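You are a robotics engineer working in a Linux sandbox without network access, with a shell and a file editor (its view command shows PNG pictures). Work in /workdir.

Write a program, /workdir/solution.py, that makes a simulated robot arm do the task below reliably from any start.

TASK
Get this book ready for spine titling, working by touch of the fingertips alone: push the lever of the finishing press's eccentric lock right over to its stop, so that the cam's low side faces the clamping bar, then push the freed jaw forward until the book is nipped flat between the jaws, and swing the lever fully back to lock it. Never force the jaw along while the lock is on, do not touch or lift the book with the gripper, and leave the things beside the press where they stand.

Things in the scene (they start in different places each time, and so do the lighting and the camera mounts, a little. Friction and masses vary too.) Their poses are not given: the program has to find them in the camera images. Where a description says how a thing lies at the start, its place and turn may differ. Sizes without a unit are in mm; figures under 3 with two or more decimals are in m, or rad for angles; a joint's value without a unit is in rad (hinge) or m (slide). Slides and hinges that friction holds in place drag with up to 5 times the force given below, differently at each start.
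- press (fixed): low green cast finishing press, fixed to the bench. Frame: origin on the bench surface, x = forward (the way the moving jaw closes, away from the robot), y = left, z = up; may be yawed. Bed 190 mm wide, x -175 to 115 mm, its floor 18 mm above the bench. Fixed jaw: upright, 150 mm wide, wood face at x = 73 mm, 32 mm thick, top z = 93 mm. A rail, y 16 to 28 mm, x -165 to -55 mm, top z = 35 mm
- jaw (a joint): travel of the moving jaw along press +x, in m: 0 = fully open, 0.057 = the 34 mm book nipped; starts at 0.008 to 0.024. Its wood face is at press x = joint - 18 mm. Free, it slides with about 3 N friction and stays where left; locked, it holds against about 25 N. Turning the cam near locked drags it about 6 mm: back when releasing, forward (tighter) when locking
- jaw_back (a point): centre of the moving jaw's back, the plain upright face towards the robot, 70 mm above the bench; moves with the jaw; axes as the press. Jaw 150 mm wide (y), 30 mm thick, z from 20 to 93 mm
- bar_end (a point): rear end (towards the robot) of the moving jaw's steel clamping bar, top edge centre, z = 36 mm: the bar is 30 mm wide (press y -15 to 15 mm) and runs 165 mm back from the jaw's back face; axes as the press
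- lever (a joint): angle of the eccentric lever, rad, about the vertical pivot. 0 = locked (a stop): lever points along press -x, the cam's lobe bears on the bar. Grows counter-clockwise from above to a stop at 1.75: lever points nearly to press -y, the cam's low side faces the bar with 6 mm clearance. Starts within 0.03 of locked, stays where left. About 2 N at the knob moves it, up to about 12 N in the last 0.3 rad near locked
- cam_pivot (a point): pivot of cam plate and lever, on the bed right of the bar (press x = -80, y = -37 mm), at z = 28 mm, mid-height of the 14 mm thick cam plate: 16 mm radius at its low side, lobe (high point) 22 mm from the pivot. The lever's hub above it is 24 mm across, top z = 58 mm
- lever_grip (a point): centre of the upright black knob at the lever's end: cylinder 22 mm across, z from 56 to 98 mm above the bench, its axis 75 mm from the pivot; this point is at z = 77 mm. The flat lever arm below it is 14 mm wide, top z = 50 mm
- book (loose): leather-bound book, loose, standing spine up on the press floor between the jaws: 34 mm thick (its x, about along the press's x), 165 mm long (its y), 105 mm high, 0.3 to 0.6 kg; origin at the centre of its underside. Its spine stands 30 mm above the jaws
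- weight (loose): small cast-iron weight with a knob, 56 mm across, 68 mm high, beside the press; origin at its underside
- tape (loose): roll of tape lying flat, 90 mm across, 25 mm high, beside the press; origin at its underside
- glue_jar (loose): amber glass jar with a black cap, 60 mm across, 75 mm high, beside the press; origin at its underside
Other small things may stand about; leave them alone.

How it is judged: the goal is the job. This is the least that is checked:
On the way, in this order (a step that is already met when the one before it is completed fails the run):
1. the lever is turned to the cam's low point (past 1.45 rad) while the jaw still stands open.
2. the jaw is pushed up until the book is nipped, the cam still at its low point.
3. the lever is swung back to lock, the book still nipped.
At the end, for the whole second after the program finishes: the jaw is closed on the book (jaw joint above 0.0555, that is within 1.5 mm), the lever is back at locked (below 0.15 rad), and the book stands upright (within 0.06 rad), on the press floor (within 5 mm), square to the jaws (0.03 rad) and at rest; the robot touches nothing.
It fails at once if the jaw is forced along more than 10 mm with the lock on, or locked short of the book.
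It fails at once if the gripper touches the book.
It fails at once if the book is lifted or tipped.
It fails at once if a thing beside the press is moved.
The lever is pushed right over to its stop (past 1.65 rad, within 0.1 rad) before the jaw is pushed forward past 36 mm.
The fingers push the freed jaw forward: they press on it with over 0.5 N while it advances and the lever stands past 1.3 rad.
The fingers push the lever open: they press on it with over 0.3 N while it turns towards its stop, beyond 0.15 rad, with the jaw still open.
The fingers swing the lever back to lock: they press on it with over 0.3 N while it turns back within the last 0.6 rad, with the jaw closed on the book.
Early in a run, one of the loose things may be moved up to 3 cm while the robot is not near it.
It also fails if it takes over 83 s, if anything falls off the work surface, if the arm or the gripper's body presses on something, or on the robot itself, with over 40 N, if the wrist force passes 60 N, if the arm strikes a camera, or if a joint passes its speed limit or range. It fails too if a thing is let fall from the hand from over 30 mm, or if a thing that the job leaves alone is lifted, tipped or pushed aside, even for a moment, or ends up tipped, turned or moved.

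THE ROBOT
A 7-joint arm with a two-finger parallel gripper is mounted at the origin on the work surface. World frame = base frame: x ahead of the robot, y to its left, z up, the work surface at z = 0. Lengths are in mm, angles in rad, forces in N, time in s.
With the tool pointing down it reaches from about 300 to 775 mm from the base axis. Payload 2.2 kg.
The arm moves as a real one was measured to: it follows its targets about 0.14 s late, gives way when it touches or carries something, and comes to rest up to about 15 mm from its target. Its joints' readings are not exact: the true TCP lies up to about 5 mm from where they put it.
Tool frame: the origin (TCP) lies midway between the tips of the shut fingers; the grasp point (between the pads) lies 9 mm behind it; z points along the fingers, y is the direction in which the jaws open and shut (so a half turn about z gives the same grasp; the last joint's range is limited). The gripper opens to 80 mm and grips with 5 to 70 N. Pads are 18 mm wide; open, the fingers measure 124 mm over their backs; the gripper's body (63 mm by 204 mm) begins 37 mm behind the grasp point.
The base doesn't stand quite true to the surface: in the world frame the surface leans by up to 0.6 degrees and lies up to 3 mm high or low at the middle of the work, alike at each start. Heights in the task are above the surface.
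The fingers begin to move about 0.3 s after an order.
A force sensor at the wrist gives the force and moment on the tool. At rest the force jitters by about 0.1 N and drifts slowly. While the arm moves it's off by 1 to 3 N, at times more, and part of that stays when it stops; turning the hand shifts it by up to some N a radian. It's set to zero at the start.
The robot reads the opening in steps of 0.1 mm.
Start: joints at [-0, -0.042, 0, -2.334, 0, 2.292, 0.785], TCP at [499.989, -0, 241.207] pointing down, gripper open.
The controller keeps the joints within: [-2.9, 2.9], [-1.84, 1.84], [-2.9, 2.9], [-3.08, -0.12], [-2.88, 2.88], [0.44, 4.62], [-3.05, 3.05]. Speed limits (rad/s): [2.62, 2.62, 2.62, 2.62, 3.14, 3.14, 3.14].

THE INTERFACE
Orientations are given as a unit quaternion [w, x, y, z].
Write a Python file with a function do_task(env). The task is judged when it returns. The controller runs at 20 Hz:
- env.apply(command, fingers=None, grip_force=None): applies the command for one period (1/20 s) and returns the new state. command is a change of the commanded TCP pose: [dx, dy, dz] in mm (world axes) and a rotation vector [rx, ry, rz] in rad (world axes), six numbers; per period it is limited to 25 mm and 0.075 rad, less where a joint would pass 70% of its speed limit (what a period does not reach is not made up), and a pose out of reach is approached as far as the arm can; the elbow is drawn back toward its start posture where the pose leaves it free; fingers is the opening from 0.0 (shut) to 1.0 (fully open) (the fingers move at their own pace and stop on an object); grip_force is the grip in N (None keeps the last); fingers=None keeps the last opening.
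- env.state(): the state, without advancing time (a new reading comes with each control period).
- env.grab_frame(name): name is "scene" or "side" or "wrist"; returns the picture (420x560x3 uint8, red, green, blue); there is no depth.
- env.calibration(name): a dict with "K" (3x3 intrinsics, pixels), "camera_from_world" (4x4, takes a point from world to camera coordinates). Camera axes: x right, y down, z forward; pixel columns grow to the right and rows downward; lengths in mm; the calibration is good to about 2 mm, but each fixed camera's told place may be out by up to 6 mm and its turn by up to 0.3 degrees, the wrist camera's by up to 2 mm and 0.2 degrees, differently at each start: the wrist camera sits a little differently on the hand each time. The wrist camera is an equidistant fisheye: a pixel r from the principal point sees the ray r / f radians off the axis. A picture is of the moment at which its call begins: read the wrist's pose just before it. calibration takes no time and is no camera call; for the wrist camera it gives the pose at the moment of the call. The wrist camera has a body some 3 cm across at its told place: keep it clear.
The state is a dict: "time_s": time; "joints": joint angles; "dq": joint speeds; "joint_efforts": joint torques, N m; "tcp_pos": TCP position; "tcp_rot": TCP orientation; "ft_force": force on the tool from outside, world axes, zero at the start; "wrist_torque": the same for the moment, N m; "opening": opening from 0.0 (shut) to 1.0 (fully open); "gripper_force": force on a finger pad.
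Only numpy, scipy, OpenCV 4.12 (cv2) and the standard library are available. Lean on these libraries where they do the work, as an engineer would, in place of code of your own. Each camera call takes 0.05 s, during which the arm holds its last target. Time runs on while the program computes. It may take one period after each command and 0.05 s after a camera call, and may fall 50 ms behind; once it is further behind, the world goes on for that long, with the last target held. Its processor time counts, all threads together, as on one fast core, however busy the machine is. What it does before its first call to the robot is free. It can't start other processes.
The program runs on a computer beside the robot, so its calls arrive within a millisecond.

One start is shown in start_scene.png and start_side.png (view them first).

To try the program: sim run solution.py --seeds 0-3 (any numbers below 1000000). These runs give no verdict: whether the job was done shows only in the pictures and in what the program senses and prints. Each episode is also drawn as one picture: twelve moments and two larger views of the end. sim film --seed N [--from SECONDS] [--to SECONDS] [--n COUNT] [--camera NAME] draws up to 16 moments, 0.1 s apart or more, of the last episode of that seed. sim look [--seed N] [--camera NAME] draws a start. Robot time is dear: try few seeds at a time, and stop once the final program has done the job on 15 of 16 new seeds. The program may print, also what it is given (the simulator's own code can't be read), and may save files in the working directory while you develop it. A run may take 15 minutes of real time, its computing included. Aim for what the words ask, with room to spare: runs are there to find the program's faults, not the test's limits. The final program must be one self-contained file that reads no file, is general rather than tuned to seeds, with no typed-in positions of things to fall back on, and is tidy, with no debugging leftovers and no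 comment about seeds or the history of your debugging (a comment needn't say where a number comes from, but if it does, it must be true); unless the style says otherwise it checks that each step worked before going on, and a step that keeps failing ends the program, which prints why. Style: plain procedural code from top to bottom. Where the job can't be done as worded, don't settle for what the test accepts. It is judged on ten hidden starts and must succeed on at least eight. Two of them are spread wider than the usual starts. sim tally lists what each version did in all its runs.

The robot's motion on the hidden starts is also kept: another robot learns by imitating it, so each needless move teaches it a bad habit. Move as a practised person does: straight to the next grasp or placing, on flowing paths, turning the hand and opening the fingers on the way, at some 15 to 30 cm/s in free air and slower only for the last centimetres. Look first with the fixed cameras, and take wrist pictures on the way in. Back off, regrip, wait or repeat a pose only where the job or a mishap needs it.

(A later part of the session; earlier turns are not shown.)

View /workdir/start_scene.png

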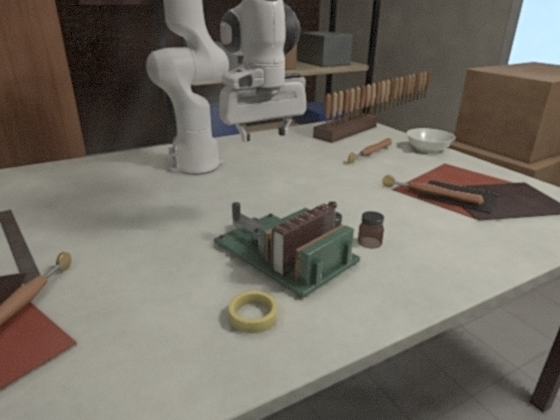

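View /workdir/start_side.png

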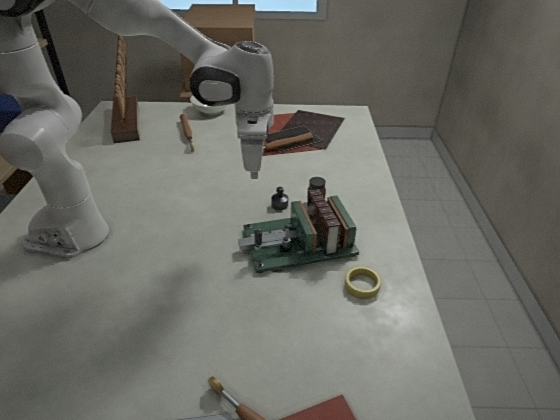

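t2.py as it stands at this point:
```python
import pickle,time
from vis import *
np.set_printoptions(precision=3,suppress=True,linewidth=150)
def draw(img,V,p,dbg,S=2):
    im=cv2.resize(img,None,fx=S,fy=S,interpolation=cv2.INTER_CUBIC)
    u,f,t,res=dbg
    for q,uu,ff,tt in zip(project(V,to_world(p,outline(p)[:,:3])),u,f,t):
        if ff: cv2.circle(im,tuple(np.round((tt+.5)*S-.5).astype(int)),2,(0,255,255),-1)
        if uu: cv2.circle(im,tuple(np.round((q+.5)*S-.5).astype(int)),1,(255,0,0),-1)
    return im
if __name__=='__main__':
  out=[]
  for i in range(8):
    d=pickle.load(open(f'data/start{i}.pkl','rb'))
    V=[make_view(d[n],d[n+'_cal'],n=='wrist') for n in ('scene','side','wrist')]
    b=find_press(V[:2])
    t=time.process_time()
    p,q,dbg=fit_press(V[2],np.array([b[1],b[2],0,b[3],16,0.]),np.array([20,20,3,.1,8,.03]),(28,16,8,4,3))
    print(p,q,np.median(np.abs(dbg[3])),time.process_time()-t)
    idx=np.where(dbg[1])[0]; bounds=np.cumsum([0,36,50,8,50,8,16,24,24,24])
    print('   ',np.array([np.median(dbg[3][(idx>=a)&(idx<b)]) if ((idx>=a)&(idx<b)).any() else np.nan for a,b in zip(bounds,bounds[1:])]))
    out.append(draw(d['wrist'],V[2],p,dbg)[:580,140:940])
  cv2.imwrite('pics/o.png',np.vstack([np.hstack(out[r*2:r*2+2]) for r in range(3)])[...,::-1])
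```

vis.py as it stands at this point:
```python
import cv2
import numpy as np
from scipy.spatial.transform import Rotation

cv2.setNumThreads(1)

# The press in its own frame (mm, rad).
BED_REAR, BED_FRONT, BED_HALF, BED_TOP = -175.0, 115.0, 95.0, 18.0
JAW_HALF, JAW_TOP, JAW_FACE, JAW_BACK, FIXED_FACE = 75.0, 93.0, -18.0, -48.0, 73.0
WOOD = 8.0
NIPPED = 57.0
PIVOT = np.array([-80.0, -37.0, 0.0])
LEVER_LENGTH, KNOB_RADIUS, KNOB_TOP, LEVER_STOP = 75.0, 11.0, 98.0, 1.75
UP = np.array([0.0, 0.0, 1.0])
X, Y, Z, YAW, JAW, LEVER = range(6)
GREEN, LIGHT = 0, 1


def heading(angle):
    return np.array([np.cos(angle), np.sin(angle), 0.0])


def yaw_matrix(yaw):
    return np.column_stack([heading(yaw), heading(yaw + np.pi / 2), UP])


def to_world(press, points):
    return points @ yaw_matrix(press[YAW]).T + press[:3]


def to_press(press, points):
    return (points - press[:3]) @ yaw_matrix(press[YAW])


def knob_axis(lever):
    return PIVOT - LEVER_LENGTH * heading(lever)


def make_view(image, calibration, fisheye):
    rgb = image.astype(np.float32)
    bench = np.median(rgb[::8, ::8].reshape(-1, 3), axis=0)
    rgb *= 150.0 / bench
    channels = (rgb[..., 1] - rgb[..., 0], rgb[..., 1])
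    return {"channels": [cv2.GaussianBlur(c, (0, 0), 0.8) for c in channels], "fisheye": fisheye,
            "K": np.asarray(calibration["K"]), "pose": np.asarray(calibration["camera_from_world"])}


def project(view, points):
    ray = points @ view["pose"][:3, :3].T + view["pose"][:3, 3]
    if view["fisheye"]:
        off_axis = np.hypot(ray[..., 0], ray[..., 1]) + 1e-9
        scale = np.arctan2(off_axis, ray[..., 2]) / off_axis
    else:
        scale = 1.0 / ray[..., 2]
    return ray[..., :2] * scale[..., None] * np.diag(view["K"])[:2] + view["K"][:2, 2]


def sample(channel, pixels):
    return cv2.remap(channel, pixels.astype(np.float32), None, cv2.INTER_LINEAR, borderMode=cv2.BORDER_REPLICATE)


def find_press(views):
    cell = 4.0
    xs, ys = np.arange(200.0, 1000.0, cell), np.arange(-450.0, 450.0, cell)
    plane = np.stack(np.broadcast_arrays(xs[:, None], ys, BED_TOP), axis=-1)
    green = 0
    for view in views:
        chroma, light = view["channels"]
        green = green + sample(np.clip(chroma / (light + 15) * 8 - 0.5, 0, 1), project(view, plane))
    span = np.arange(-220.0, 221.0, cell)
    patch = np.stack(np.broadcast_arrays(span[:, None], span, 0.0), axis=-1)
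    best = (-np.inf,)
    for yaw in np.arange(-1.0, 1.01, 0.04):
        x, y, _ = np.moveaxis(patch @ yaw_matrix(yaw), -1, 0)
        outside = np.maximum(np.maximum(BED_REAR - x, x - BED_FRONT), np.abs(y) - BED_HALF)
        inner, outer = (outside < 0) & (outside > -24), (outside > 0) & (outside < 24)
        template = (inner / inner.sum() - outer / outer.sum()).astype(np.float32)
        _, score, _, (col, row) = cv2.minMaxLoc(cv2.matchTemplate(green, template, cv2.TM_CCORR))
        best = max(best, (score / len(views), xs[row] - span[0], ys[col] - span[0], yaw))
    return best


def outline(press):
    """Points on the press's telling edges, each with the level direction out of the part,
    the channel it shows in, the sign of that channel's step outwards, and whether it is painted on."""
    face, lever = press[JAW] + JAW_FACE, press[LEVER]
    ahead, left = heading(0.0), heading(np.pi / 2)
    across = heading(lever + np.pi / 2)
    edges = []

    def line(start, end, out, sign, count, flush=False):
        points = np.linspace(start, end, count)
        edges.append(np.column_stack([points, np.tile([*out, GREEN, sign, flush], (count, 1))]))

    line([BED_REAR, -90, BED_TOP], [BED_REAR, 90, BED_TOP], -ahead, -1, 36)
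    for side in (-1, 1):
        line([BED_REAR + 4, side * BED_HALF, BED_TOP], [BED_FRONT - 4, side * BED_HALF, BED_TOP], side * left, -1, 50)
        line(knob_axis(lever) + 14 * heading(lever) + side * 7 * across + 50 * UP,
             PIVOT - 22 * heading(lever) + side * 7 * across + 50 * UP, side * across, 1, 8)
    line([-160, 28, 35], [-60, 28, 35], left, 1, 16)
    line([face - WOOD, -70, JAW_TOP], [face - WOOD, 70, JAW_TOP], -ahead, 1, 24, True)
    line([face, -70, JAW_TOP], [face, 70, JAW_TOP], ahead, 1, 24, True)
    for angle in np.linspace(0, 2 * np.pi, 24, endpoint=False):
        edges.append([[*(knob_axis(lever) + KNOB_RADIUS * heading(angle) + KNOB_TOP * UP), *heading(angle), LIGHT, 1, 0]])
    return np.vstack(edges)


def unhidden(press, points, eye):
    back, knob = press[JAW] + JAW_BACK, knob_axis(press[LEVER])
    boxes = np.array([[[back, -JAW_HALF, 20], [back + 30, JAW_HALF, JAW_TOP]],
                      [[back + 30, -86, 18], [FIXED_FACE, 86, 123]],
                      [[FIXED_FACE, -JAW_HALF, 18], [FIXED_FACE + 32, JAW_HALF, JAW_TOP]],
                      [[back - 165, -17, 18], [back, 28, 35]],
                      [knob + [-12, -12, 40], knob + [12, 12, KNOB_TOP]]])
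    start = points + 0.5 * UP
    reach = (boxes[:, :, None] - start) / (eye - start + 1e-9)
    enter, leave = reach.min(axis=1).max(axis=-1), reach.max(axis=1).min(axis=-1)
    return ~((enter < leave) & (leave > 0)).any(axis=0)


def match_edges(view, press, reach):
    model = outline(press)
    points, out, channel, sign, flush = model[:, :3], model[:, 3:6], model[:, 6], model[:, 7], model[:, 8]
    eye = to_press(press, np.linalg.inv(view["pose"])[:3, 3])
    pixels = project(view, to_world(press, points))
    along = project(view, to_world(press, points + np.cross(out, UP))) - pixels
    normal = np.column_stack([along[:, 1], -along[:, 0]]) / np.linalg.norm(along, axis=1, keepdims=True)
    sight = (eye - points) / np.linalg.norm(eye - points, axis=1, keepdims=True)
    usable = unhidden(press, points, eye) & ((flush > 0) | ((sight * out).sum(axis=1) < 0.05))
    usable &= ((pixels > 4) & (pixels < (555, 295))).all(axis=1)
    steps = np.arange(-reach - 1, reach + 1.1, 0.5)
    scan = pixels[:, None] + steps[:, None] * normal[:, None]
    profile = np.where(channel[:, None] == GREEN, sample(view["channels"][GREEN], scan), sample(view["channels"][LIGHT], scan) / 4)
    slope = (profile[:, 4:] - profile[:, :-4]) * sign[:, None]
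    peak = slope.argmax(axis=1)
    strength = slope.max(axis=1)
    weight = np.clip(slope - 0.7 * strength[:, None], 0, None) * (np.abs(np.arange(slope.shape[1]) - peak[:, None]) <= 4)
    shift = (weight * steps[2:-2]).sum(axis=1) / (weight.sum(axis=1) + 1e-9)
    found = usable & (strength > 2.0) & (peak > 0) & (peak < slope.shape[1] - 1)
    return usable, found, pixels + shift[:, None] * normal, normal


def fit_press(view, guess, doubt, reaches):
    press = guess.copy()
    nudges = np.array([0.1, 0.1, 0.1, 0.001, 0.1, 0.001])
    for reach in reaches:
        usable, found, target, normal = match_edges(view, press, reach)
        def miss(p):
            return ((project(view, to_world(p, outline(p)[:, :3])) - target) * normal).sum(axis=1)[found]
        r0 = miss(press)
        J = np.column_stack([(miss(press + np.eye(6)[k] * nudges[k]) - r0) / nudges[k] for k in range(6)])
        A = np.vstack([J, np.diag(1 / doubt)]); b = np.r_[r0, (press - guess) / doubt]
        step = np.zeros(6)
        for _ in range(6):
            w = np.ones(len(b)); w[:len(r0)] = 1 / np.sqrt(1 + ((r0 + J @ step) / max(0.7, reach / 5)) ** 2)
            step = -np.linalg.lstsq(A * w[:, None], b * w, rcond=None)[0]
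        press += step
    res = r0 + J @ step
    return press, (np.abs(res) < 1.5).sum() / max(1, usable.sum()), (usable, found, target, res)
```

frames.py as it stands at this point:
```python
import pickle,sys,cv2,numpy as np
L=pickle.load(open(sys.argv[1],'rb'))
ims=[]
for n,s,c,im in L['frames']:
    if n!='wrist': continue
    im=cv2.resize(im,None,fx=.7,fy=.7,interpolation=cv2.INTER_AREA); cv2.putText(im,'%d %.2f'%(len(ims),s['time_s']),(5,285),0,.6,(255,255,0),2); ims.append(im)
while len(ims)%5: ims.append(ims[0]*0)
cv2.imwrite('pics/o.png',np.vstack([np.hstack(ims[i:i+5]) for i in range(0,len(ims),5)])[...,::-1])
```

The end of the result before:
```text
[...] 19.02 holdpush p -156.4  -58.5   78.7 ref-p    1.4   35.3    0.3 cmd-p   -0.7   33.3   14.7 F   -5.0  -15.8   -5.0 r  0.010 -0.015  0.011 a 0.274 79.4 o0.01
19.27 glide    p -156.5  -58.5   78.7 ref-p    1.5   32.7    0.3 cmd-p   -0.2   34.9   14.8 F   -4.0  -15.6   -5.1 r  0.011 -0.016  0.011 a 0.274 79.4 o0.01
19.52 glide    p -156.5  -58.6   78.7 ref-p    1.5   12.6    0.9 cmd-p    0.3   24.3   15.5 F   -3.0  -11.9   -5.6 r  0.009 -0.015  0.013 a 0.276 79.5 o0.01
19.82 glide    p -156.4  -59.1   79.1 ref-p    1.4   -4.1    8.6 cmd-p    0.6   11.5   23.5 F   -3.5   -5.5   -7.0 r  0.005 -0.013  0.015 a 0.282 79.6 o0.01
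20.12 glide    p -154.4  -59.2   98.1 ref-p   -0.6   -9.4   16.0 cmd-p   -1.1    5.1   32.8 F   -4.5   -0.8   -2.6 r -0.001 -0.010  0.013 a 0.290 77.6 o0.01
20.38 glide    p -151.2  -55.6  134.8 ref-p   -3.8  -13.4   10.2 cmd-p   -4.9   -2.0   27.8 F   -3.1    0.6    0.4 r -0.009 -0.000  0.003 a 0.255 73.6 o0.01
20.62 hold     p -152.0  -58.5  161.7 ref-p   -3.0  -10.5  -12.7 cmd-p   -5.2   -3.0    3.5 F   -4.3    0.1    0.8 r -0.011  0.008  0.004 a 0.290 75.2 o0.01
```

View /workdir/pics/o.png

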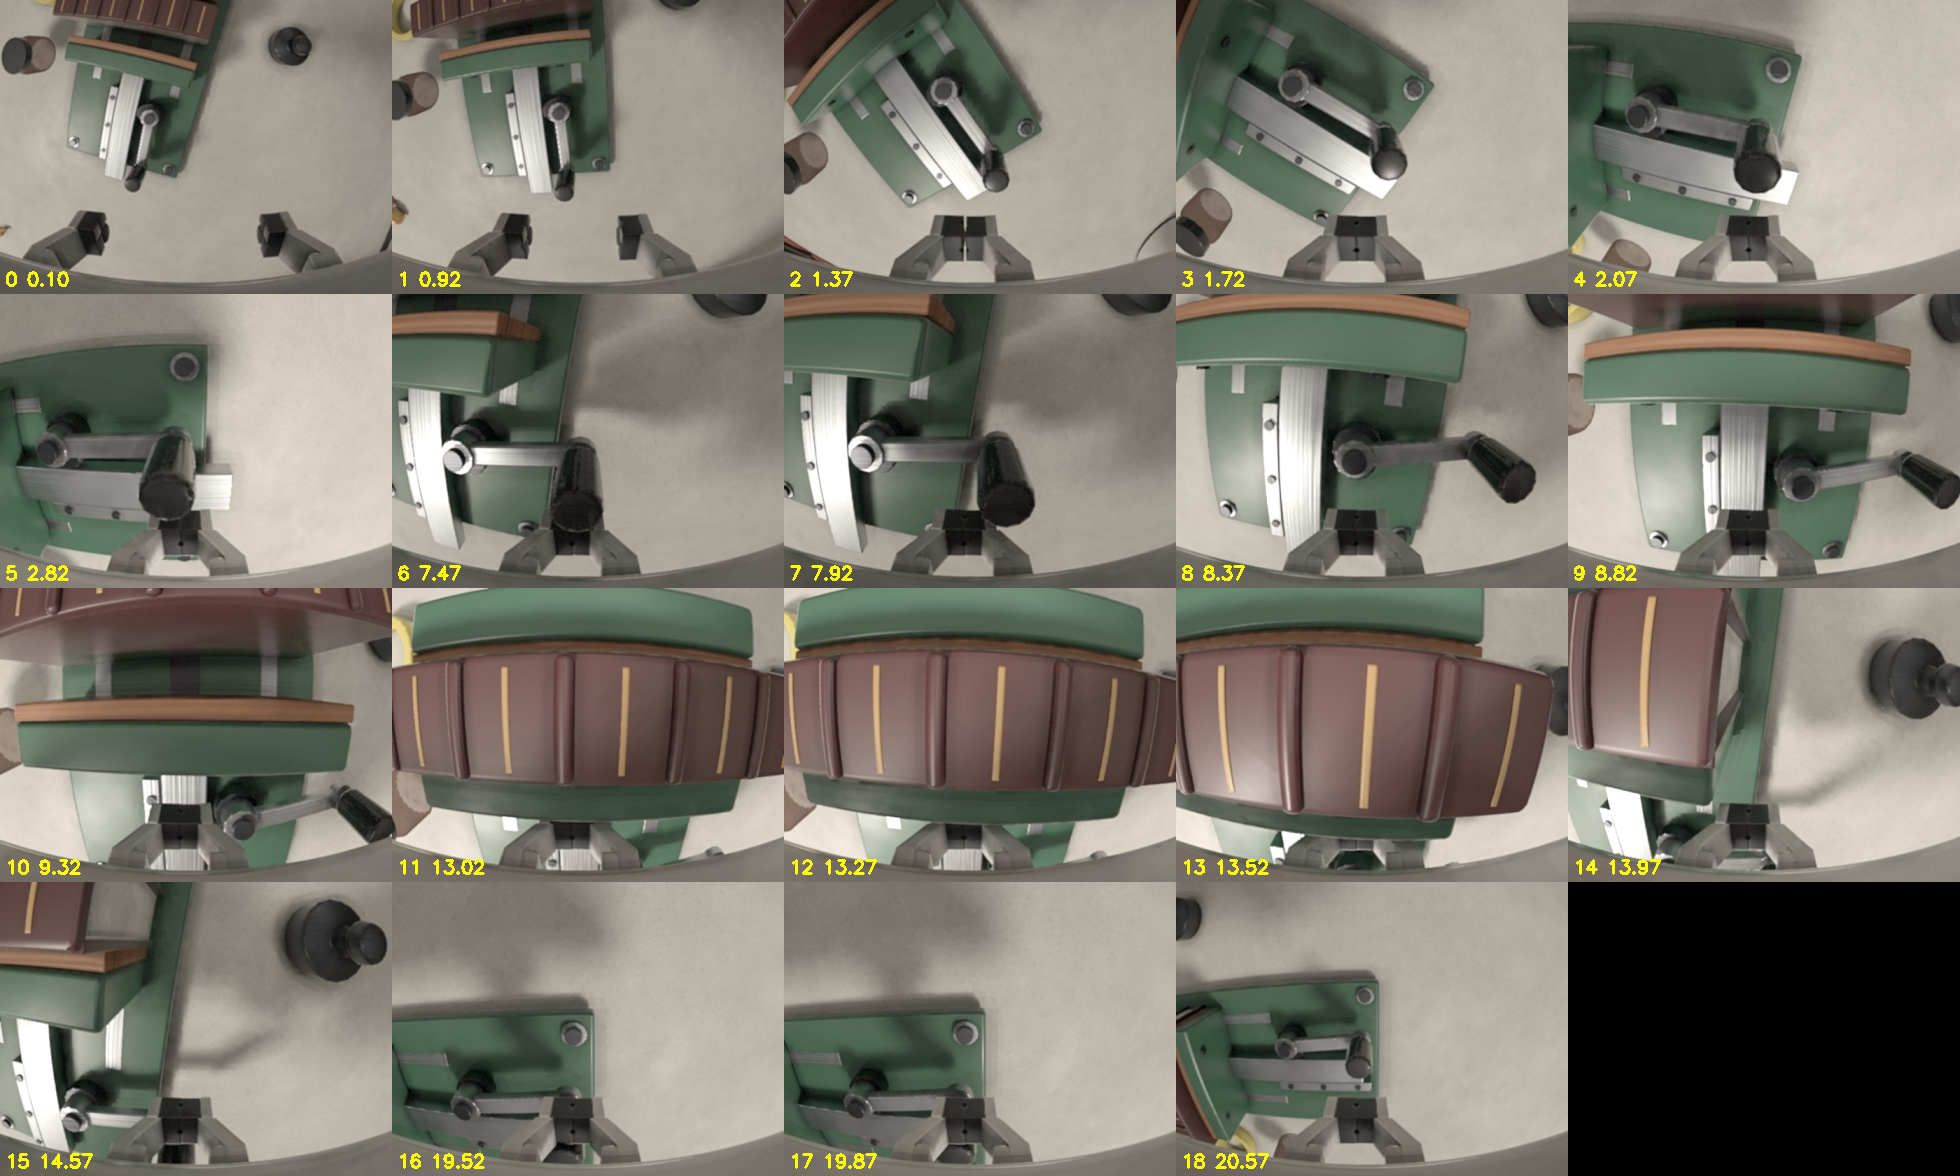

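```bash
cd /workdir; python3 - <<'E'
s=open('vis.py').read()
a=s.index('def outline'); b=s.index('def unhidden')
s=s[:a]+'''BEDCH=GREEN
def outline(press):
    face, lever = press[JAW] + JAW_FACE, press[LEVER]
    ahead, left = heading(0.0), heading(np.pi / 2)
    across = heading(lever + np.pi / 2)
    edges = []

    def line(start, end, out, channel, sign, count, flush=False):
        points = np.linspace(start, end, count)
        edges.append(np.column_stack([points, np.tile([*out, channel, sign, flush], (count, 1))]))
    sg=-1 if BEDCH==GREEN else 1
    line([BED_REAR, -90, BED_TOP], [BED_REAR, 90, BED_TOP], -ahead, BEDCH, sg, 36)
    for side in (-1, 1):
        line([BED_REAR + 4, side * BED_HALF, BED_TOP], [BED_FRONT - 4, side * BED_HALF, BED_TOP], side * left, BEDCH, sg, 50)
        line(knob_axis(lever) + 14 * heading(lever) + side * 7 * across + 50 * UP,
             PIVOT - 22 * heading(lever) + side * 7 * across + 50 * UP, side * across, LIGHT, -1, 8)
    line([-160, 28, 35], [-60, 28, 35], left, LIGHT, -1, 16)
    line([face - WOOD, -70, JAW_TOP], [face - WOOD, 70, JAW_TOP], -ahead, GREEN, 1, 24, True)
    line([face, -70, JAW_TOP], [face, 70, JAW_TOP], ahead, GREEN, 1, 24, True)
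    for angle in np.linspace(0, 2 * np.pi, 24, endpoint=False):
        edges.append([[*(knob_axis(lever) + KNOB_RADIUS * heading(angle) + KNOB_TOP * UP), *heading(angle), LIGHT, 1, 0]])
    line([-160, -15, 36], [-100, -15, 36], -left, LIGHT, -1, 10)
    line([face-195, -12, 36], [face-195, 12, 36], -ahead, GREEN, 1, 6)
    return np.vstack(edges)


'''+s[b:]
s=s.replace("[[back + 30, -86, 18]","[[back + 34, -86, 18]").replace("[back, 28, 35]]","[back, 27, 34]]").replace("-17, 18]","-14, 18]")
open('vis.py','w').write(s)
E
cat > t3.py <<'E'
import pickle,sys,vis
from vis import *
from t2 import draw
for f in sys.argv[1:]:
 L=pickle.load(open(f,'rb')); P0=L['steps'][0][2]['P']
 for ch in (GREEN,LIGHT):
  vis.BEDCH=ch; out=[]; print(f,ch,P0)
  for k,(n,s,c,im) in enumerate([x for x in L['frames'] if x[0]=='wrist']):
    if k in (11,12,13,16): continue
    V=make_view(im,c,True); g=P0.copy(); g[2]=-3
    if k>5: g[JAW]-=5; g[LEVER]=1.75
    if k>10: g[JAW]=57
    if k>15: g[LEVER]=.04
    p,q,dbg=fit_press(V,g,np.array([4,4,4,.02,4,.05]),(14,8,4,3))
    idx=np.where(dbg[1])[0]; bounds=np.cumsum([0,36,50,8,50,8,16,24,24,24,10,6])
    e=p.copy(); e[:3]=to_press(P0,p[:3]); e[2]=p[2]
    print('%2d'%k,' '.join('%6.*f'%(3 if i in(3,5) else 1,v) for i,v in enumerate(e)),'%.2f |'%q,' '.join('%5.1f'%np.median(dbg[3][(idx>=a)&(idx<b)]) if ((idx>=a)&(idx<b)).any() else '     ' for a,b in zip(bounds,bounds[1:])))
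    if k in(3,5,7,9,15,18): out.append(draw(im,V,p,dbg,S=2)[:700,100:1060])
  cv2.imwrite('pics/o.png',np.vstack([np.hstack(out[r*2:r*2+2]) for r in range(3)])[...,::-1])
E
python3 t3.py data/run_21033.pkl data/run_78890.pkl
```

View /workdir/pics/o.png

```text
data/run_21033.pkl 0 [593.009  62.41   -6.333  -0.288  20.91    0.034]
 0    0.2    0.0   -6.1 -0.288   21.1  0.031 0.93 |  -0.2  -0.0         0.2  -0.1  -0.4  -0.4  -1.0   0.4            
 1    0.7    0.4   -6.2 -0.289   21.2  0.035 0.93 |  -0.1  -0.0         0.3   0.2  -0.4  -0.5  -1.2   0.2            
 2    1.7    1.0   -5.8 -0.288   21.6  0.036 0.95 |   0.1  -0.0         0.3   0.2  -0.8  -0.5  -0.8   0.4            
 3    2.9    1.3   -4.9 -0.290   22.0  0.039 0.90 |   0.2  -0.1         0.5   0.1  -1.0   0.1   0.2   0.9            
 4    3.7    1.8   -3.2 -0.288   20.9  0.042 0.85 |  -0.0   0.0              -0.1  -0.1               0.4            
 5    3.5    2.1   -3.8 -0.286   22.6  0.028 0.90 |  -0.1   0.0              -0.0                     5.7         0.1
 6    2.6   -0.5   -1.7 -0.287   15.7  1.751 0.95 |   0.7                    -0.1  -0.0  -0.1  -0.2                  
 7    2.2    0.1   -2.9 -0.291   16.3  1.755 0.82 |  -1.2  -0.0               0.1   0.1  -0.1  -0.2                  
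 8    3.3    0.1   -4.4 -0.283   15.8  1.711 0.83 |         0.2         0.5        -1.3  -0.1  -1.3  -0.5            
 9    3.1   -0.4   -4.1 -0.284   16.6  1.718 0.92 |        -0.0         0.3   0.2  -0.5  -0.2  -0.5   0.3   0.8      
10    1.8   -0.8   -4.3 -0.288   17.7  1.750 0.68 |         0.4         0.4        -0.3  -0.2  -1.0                  
14   -0.0   -0.2   -3.0 -0.290   57.0  1.750 1.00 |         0.0                                                      
15    0.7   -0.3   -1.8 -0.290   57.7  1.750 0.84 |         0.0                    -0.1  -0.1                        
17    2.9   -0.0   -3.2 -0.289   57.0  0.040 1.00 |   0.0                                                            
18    3.0    3.0   -5.0 -0.286   57.7  0.084 0.75 |   0.0                    -0.2         0.0         0.7        -0.0
data/run_21033.pkl 1 [593.009  62.41   -6.333  -0.288  20.91    0.034]
 0    8.0   -6.7    9.2 -0.285   13.8 -0.081 0.71 |  -0.1  -0.5   1.7   0.1  -0.3  -2.5  -0.3  -0.4   0.9            
 1    6.7   -5.9    6.1 -0.285   14.1 -0.067 0.75 |  -0.2  -0.1         0.0  -0.6  -2.7  -0.3  -0.4   0.7            
 2    5.7   -5.6    4.0 -0.283   13.3 -0.065 0.74 |   0.0  -0.1         0.0  -0.7        -0.1  -0.1   0.9            
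 3    2.8    1.3   -4.5 -0.288   21.8  0.037 0.80 |   0.1  -0.2         0.5  -0.1  -1.1   0.1   0.2   1.4            
 4    3.6    1.9   -3.1 -0.287   20.9  0.042 0.85 |  -0.1  -0.0              -0.1  -0.1               0.5            
 5    3.7    1.9   -3.4 -0.288   22.3  0.034 0.86 |  -0.0  -0.0              -0.0                    -0.0         0.0
 6    2.6   -0.5   -1.7 -0.287   15.7  1.751 0.95 |   0.7                    -0.1  -0.0  -0.1  -0.2                  
 7    2.1    0.4   -2.9 -0.288   16.3  1.752 0.77 |  -0.2   0.0               0.0   0.0  -0.1  -0.5                  
 8    1.5   -0.1   -4.0 -0.284   17.4  1.736 0.79 |        -0.1         0.4        -1.1  -0.1  -1.1  -0.0            
 9    2.8   -0.5   -3.7 -0.284   16.8  1.736 0.91 |        -0.0         0.3   0.0  -0.6  -0.2  -0.4  -0.2   1.1      
10    1.9   -0.9   -3.5 -0.287   17.8  1.750 0.73 |         0.2         0.3        -0.2  -0.2  -0.9                  
14   -0.0   -0.3   -3.0 -0.290   57.0  1.750 0.67 |         0.1                                                      
15    0.7   -0.1   -1.9 -0.289   57.7  1.750 0.77 |         0.0                    -0.1  -0.0                        
17    2.7    0.0   -3.1 -0.284   57.0  0.040 1.00 |   0.0                                                            
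18    2.4    3.0   -5.0 -0.287   58.4  0.089 0.78 |   0.0                    -0.3         0.0         0.8        -0.1
data/run_78890.pkl 0 [621.653  98.334  -7.236   0.272  13.828   0.011]
 0    0.1   -0.0   -6.8  0.272   13.6  0.014 0.96 |  -0.1   0.0         0.3   0.0  -0.6  -0.3  -0.9   0.4            
 1    0.8    0.0   -6.5  0.272   13.9  0.019 0.95 |  -0.0  -0.0         0.3  -0.1  -0.7  -0.3  -0.8   0.5            
 2    2.1   -0.2   -6.2  0.272   14.3  0.019 0.94 |   0.1  -0.1         0.3   0.1  -1.0  -0.3  -0.3   0.5            
 3    3.3   -1.0   -4.9  0.270   14.5  0.022 0.87 |   0.1  -0.1         0.8  -0.1  -1.0   0.0         0.9            
 4    3.9   -1.0   -3.2  0.273   15.3  0.028 0.84 |  -0.1  -0.0              -0.1  -0.0               0.5         0.1
 5    3.6   -1.2   -6.1  0.275   13.8 -0.017 0.85 |   0.1   0.0              -0.5                     0.9            
 6    1.6   -1.9   -1.2  0.275    7.7  1.751 1.00 |                          -0.0  -0.0  -0.1  -0.1                  
 7    1.3   -1.4   -2.4  0.270    8.3  1.760 0.88 |         0.1               0.0   0.0  -0.2  -0.1                  
 8    0.2   -1.7   -4.1  0.275    9.7  1.744 0.86 |        -0.1         0.3        -0.6  -0.1  -0.2   0.0            
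 9    0.8   -2.3   -3.9  0.276    9.6  1.750 0.88 |         0.0        -0.0         0.0  -0.0  -0.1                  
10    0.8   -2.5   -4.0  0.275    9.6  1.750 0.93 |         0.2         0.1         0.1  -0.1  -0.2                  
14    0.3   -1.9   -2.9  0.275   57.3  1.750 1.00 |         0.1                          -0.0                        
15    0.5   -2.0   -1.7  0.269   57.5  1.750 0.83 |        -0.0                    -0.2  -0.1                        
17    3.7    0.0   -3.2  0.273   57.0  0.040 1.00 |   0.0                                                            
18    3.8   -0.1   -4.8  0.270   58.3  0.022 0.92 |   0.0                    -0.0        -0.3  -1.2   0.6            
data/run_78890.pkl 1 [621.653  98.334  -7.236   0.272  13.828   0.011]
 0    4.9   -9.2    9.6  0.275    4.8 -0.053 0.72 |  -0.0  -0.2        -0.1  -2.6        -0.2  -0.2   0.0            
 1    4.9   -9.0    7.5  0.274    4.8 -0.047 0.71 |  -0.0  -0.3        -0.1              -0.1  -0.2   0.0            
 2    2.0   -0.6   -5.3  0.274   13.8  0.014 0.80 |  -0.1  -0.8         0.2  -0.2  -1.3  -0.2  -0.3   0.4            
 3    3.1   -1.0   -4.0  0.271   13.7  0.025 0.80 |   0.2  -0.1         1.1  -0.1  -0.5  -0.0         0.5            
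 4    3.9   -1.0   -3.2  0.273   15.4  0.028 0.81 |  -0.1  -0.0              -0.2  -0.1               0.6         0.1
 5    3.9   -1.5   -5.5  0.273   13.8 -0.012 0.79 |   0.1  -0.0              -0.3                     2.0            
 6    1.6   -1.9   -1.2  0.275    7.7  1.751 1.00 |                          -0.0  -0.0  -0.1  -0.1                  
 7    1.2   -1.2   -2.4  0.272    8.3  1.758 0.82 |         0.0               0.0  -0.0  -0.1  -0.1                  
 8    0.5   -1.8   -3.9  0.275    9.4  1.750 0.84 |        -0.3         0.3        -0.6  -0.1  -0.1                  
 9    0.7   -2.4   -3.8  0.276    9.6  1.750 0.87 |         0.0        -0.1        -0.0  -0.0  -0.1                  
10    0.8   -2.5   -3.8  0.275    9.6  1.750 0.93 |         0.1         0.0         0.1  -0.1  -0.2                  
14    0.2   -2.1   -2.8  0.276   57.2  1.750 0.67 |        -0.0                          -0.0                        
15    0.5   -1.9   -1.6  0.271   57.5  1.750 0.79 |         0.0                    -0.2  -0.1                        
17    3.5    0.0   -3.2  0.276   57.0  0.040 1.00 |   0.0                                                            
18    2.9    0.4   -5.5  0.273   59.9  0.014 0.90 |   0.1                    -0.0        -0.3  -1.4   0.5
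```

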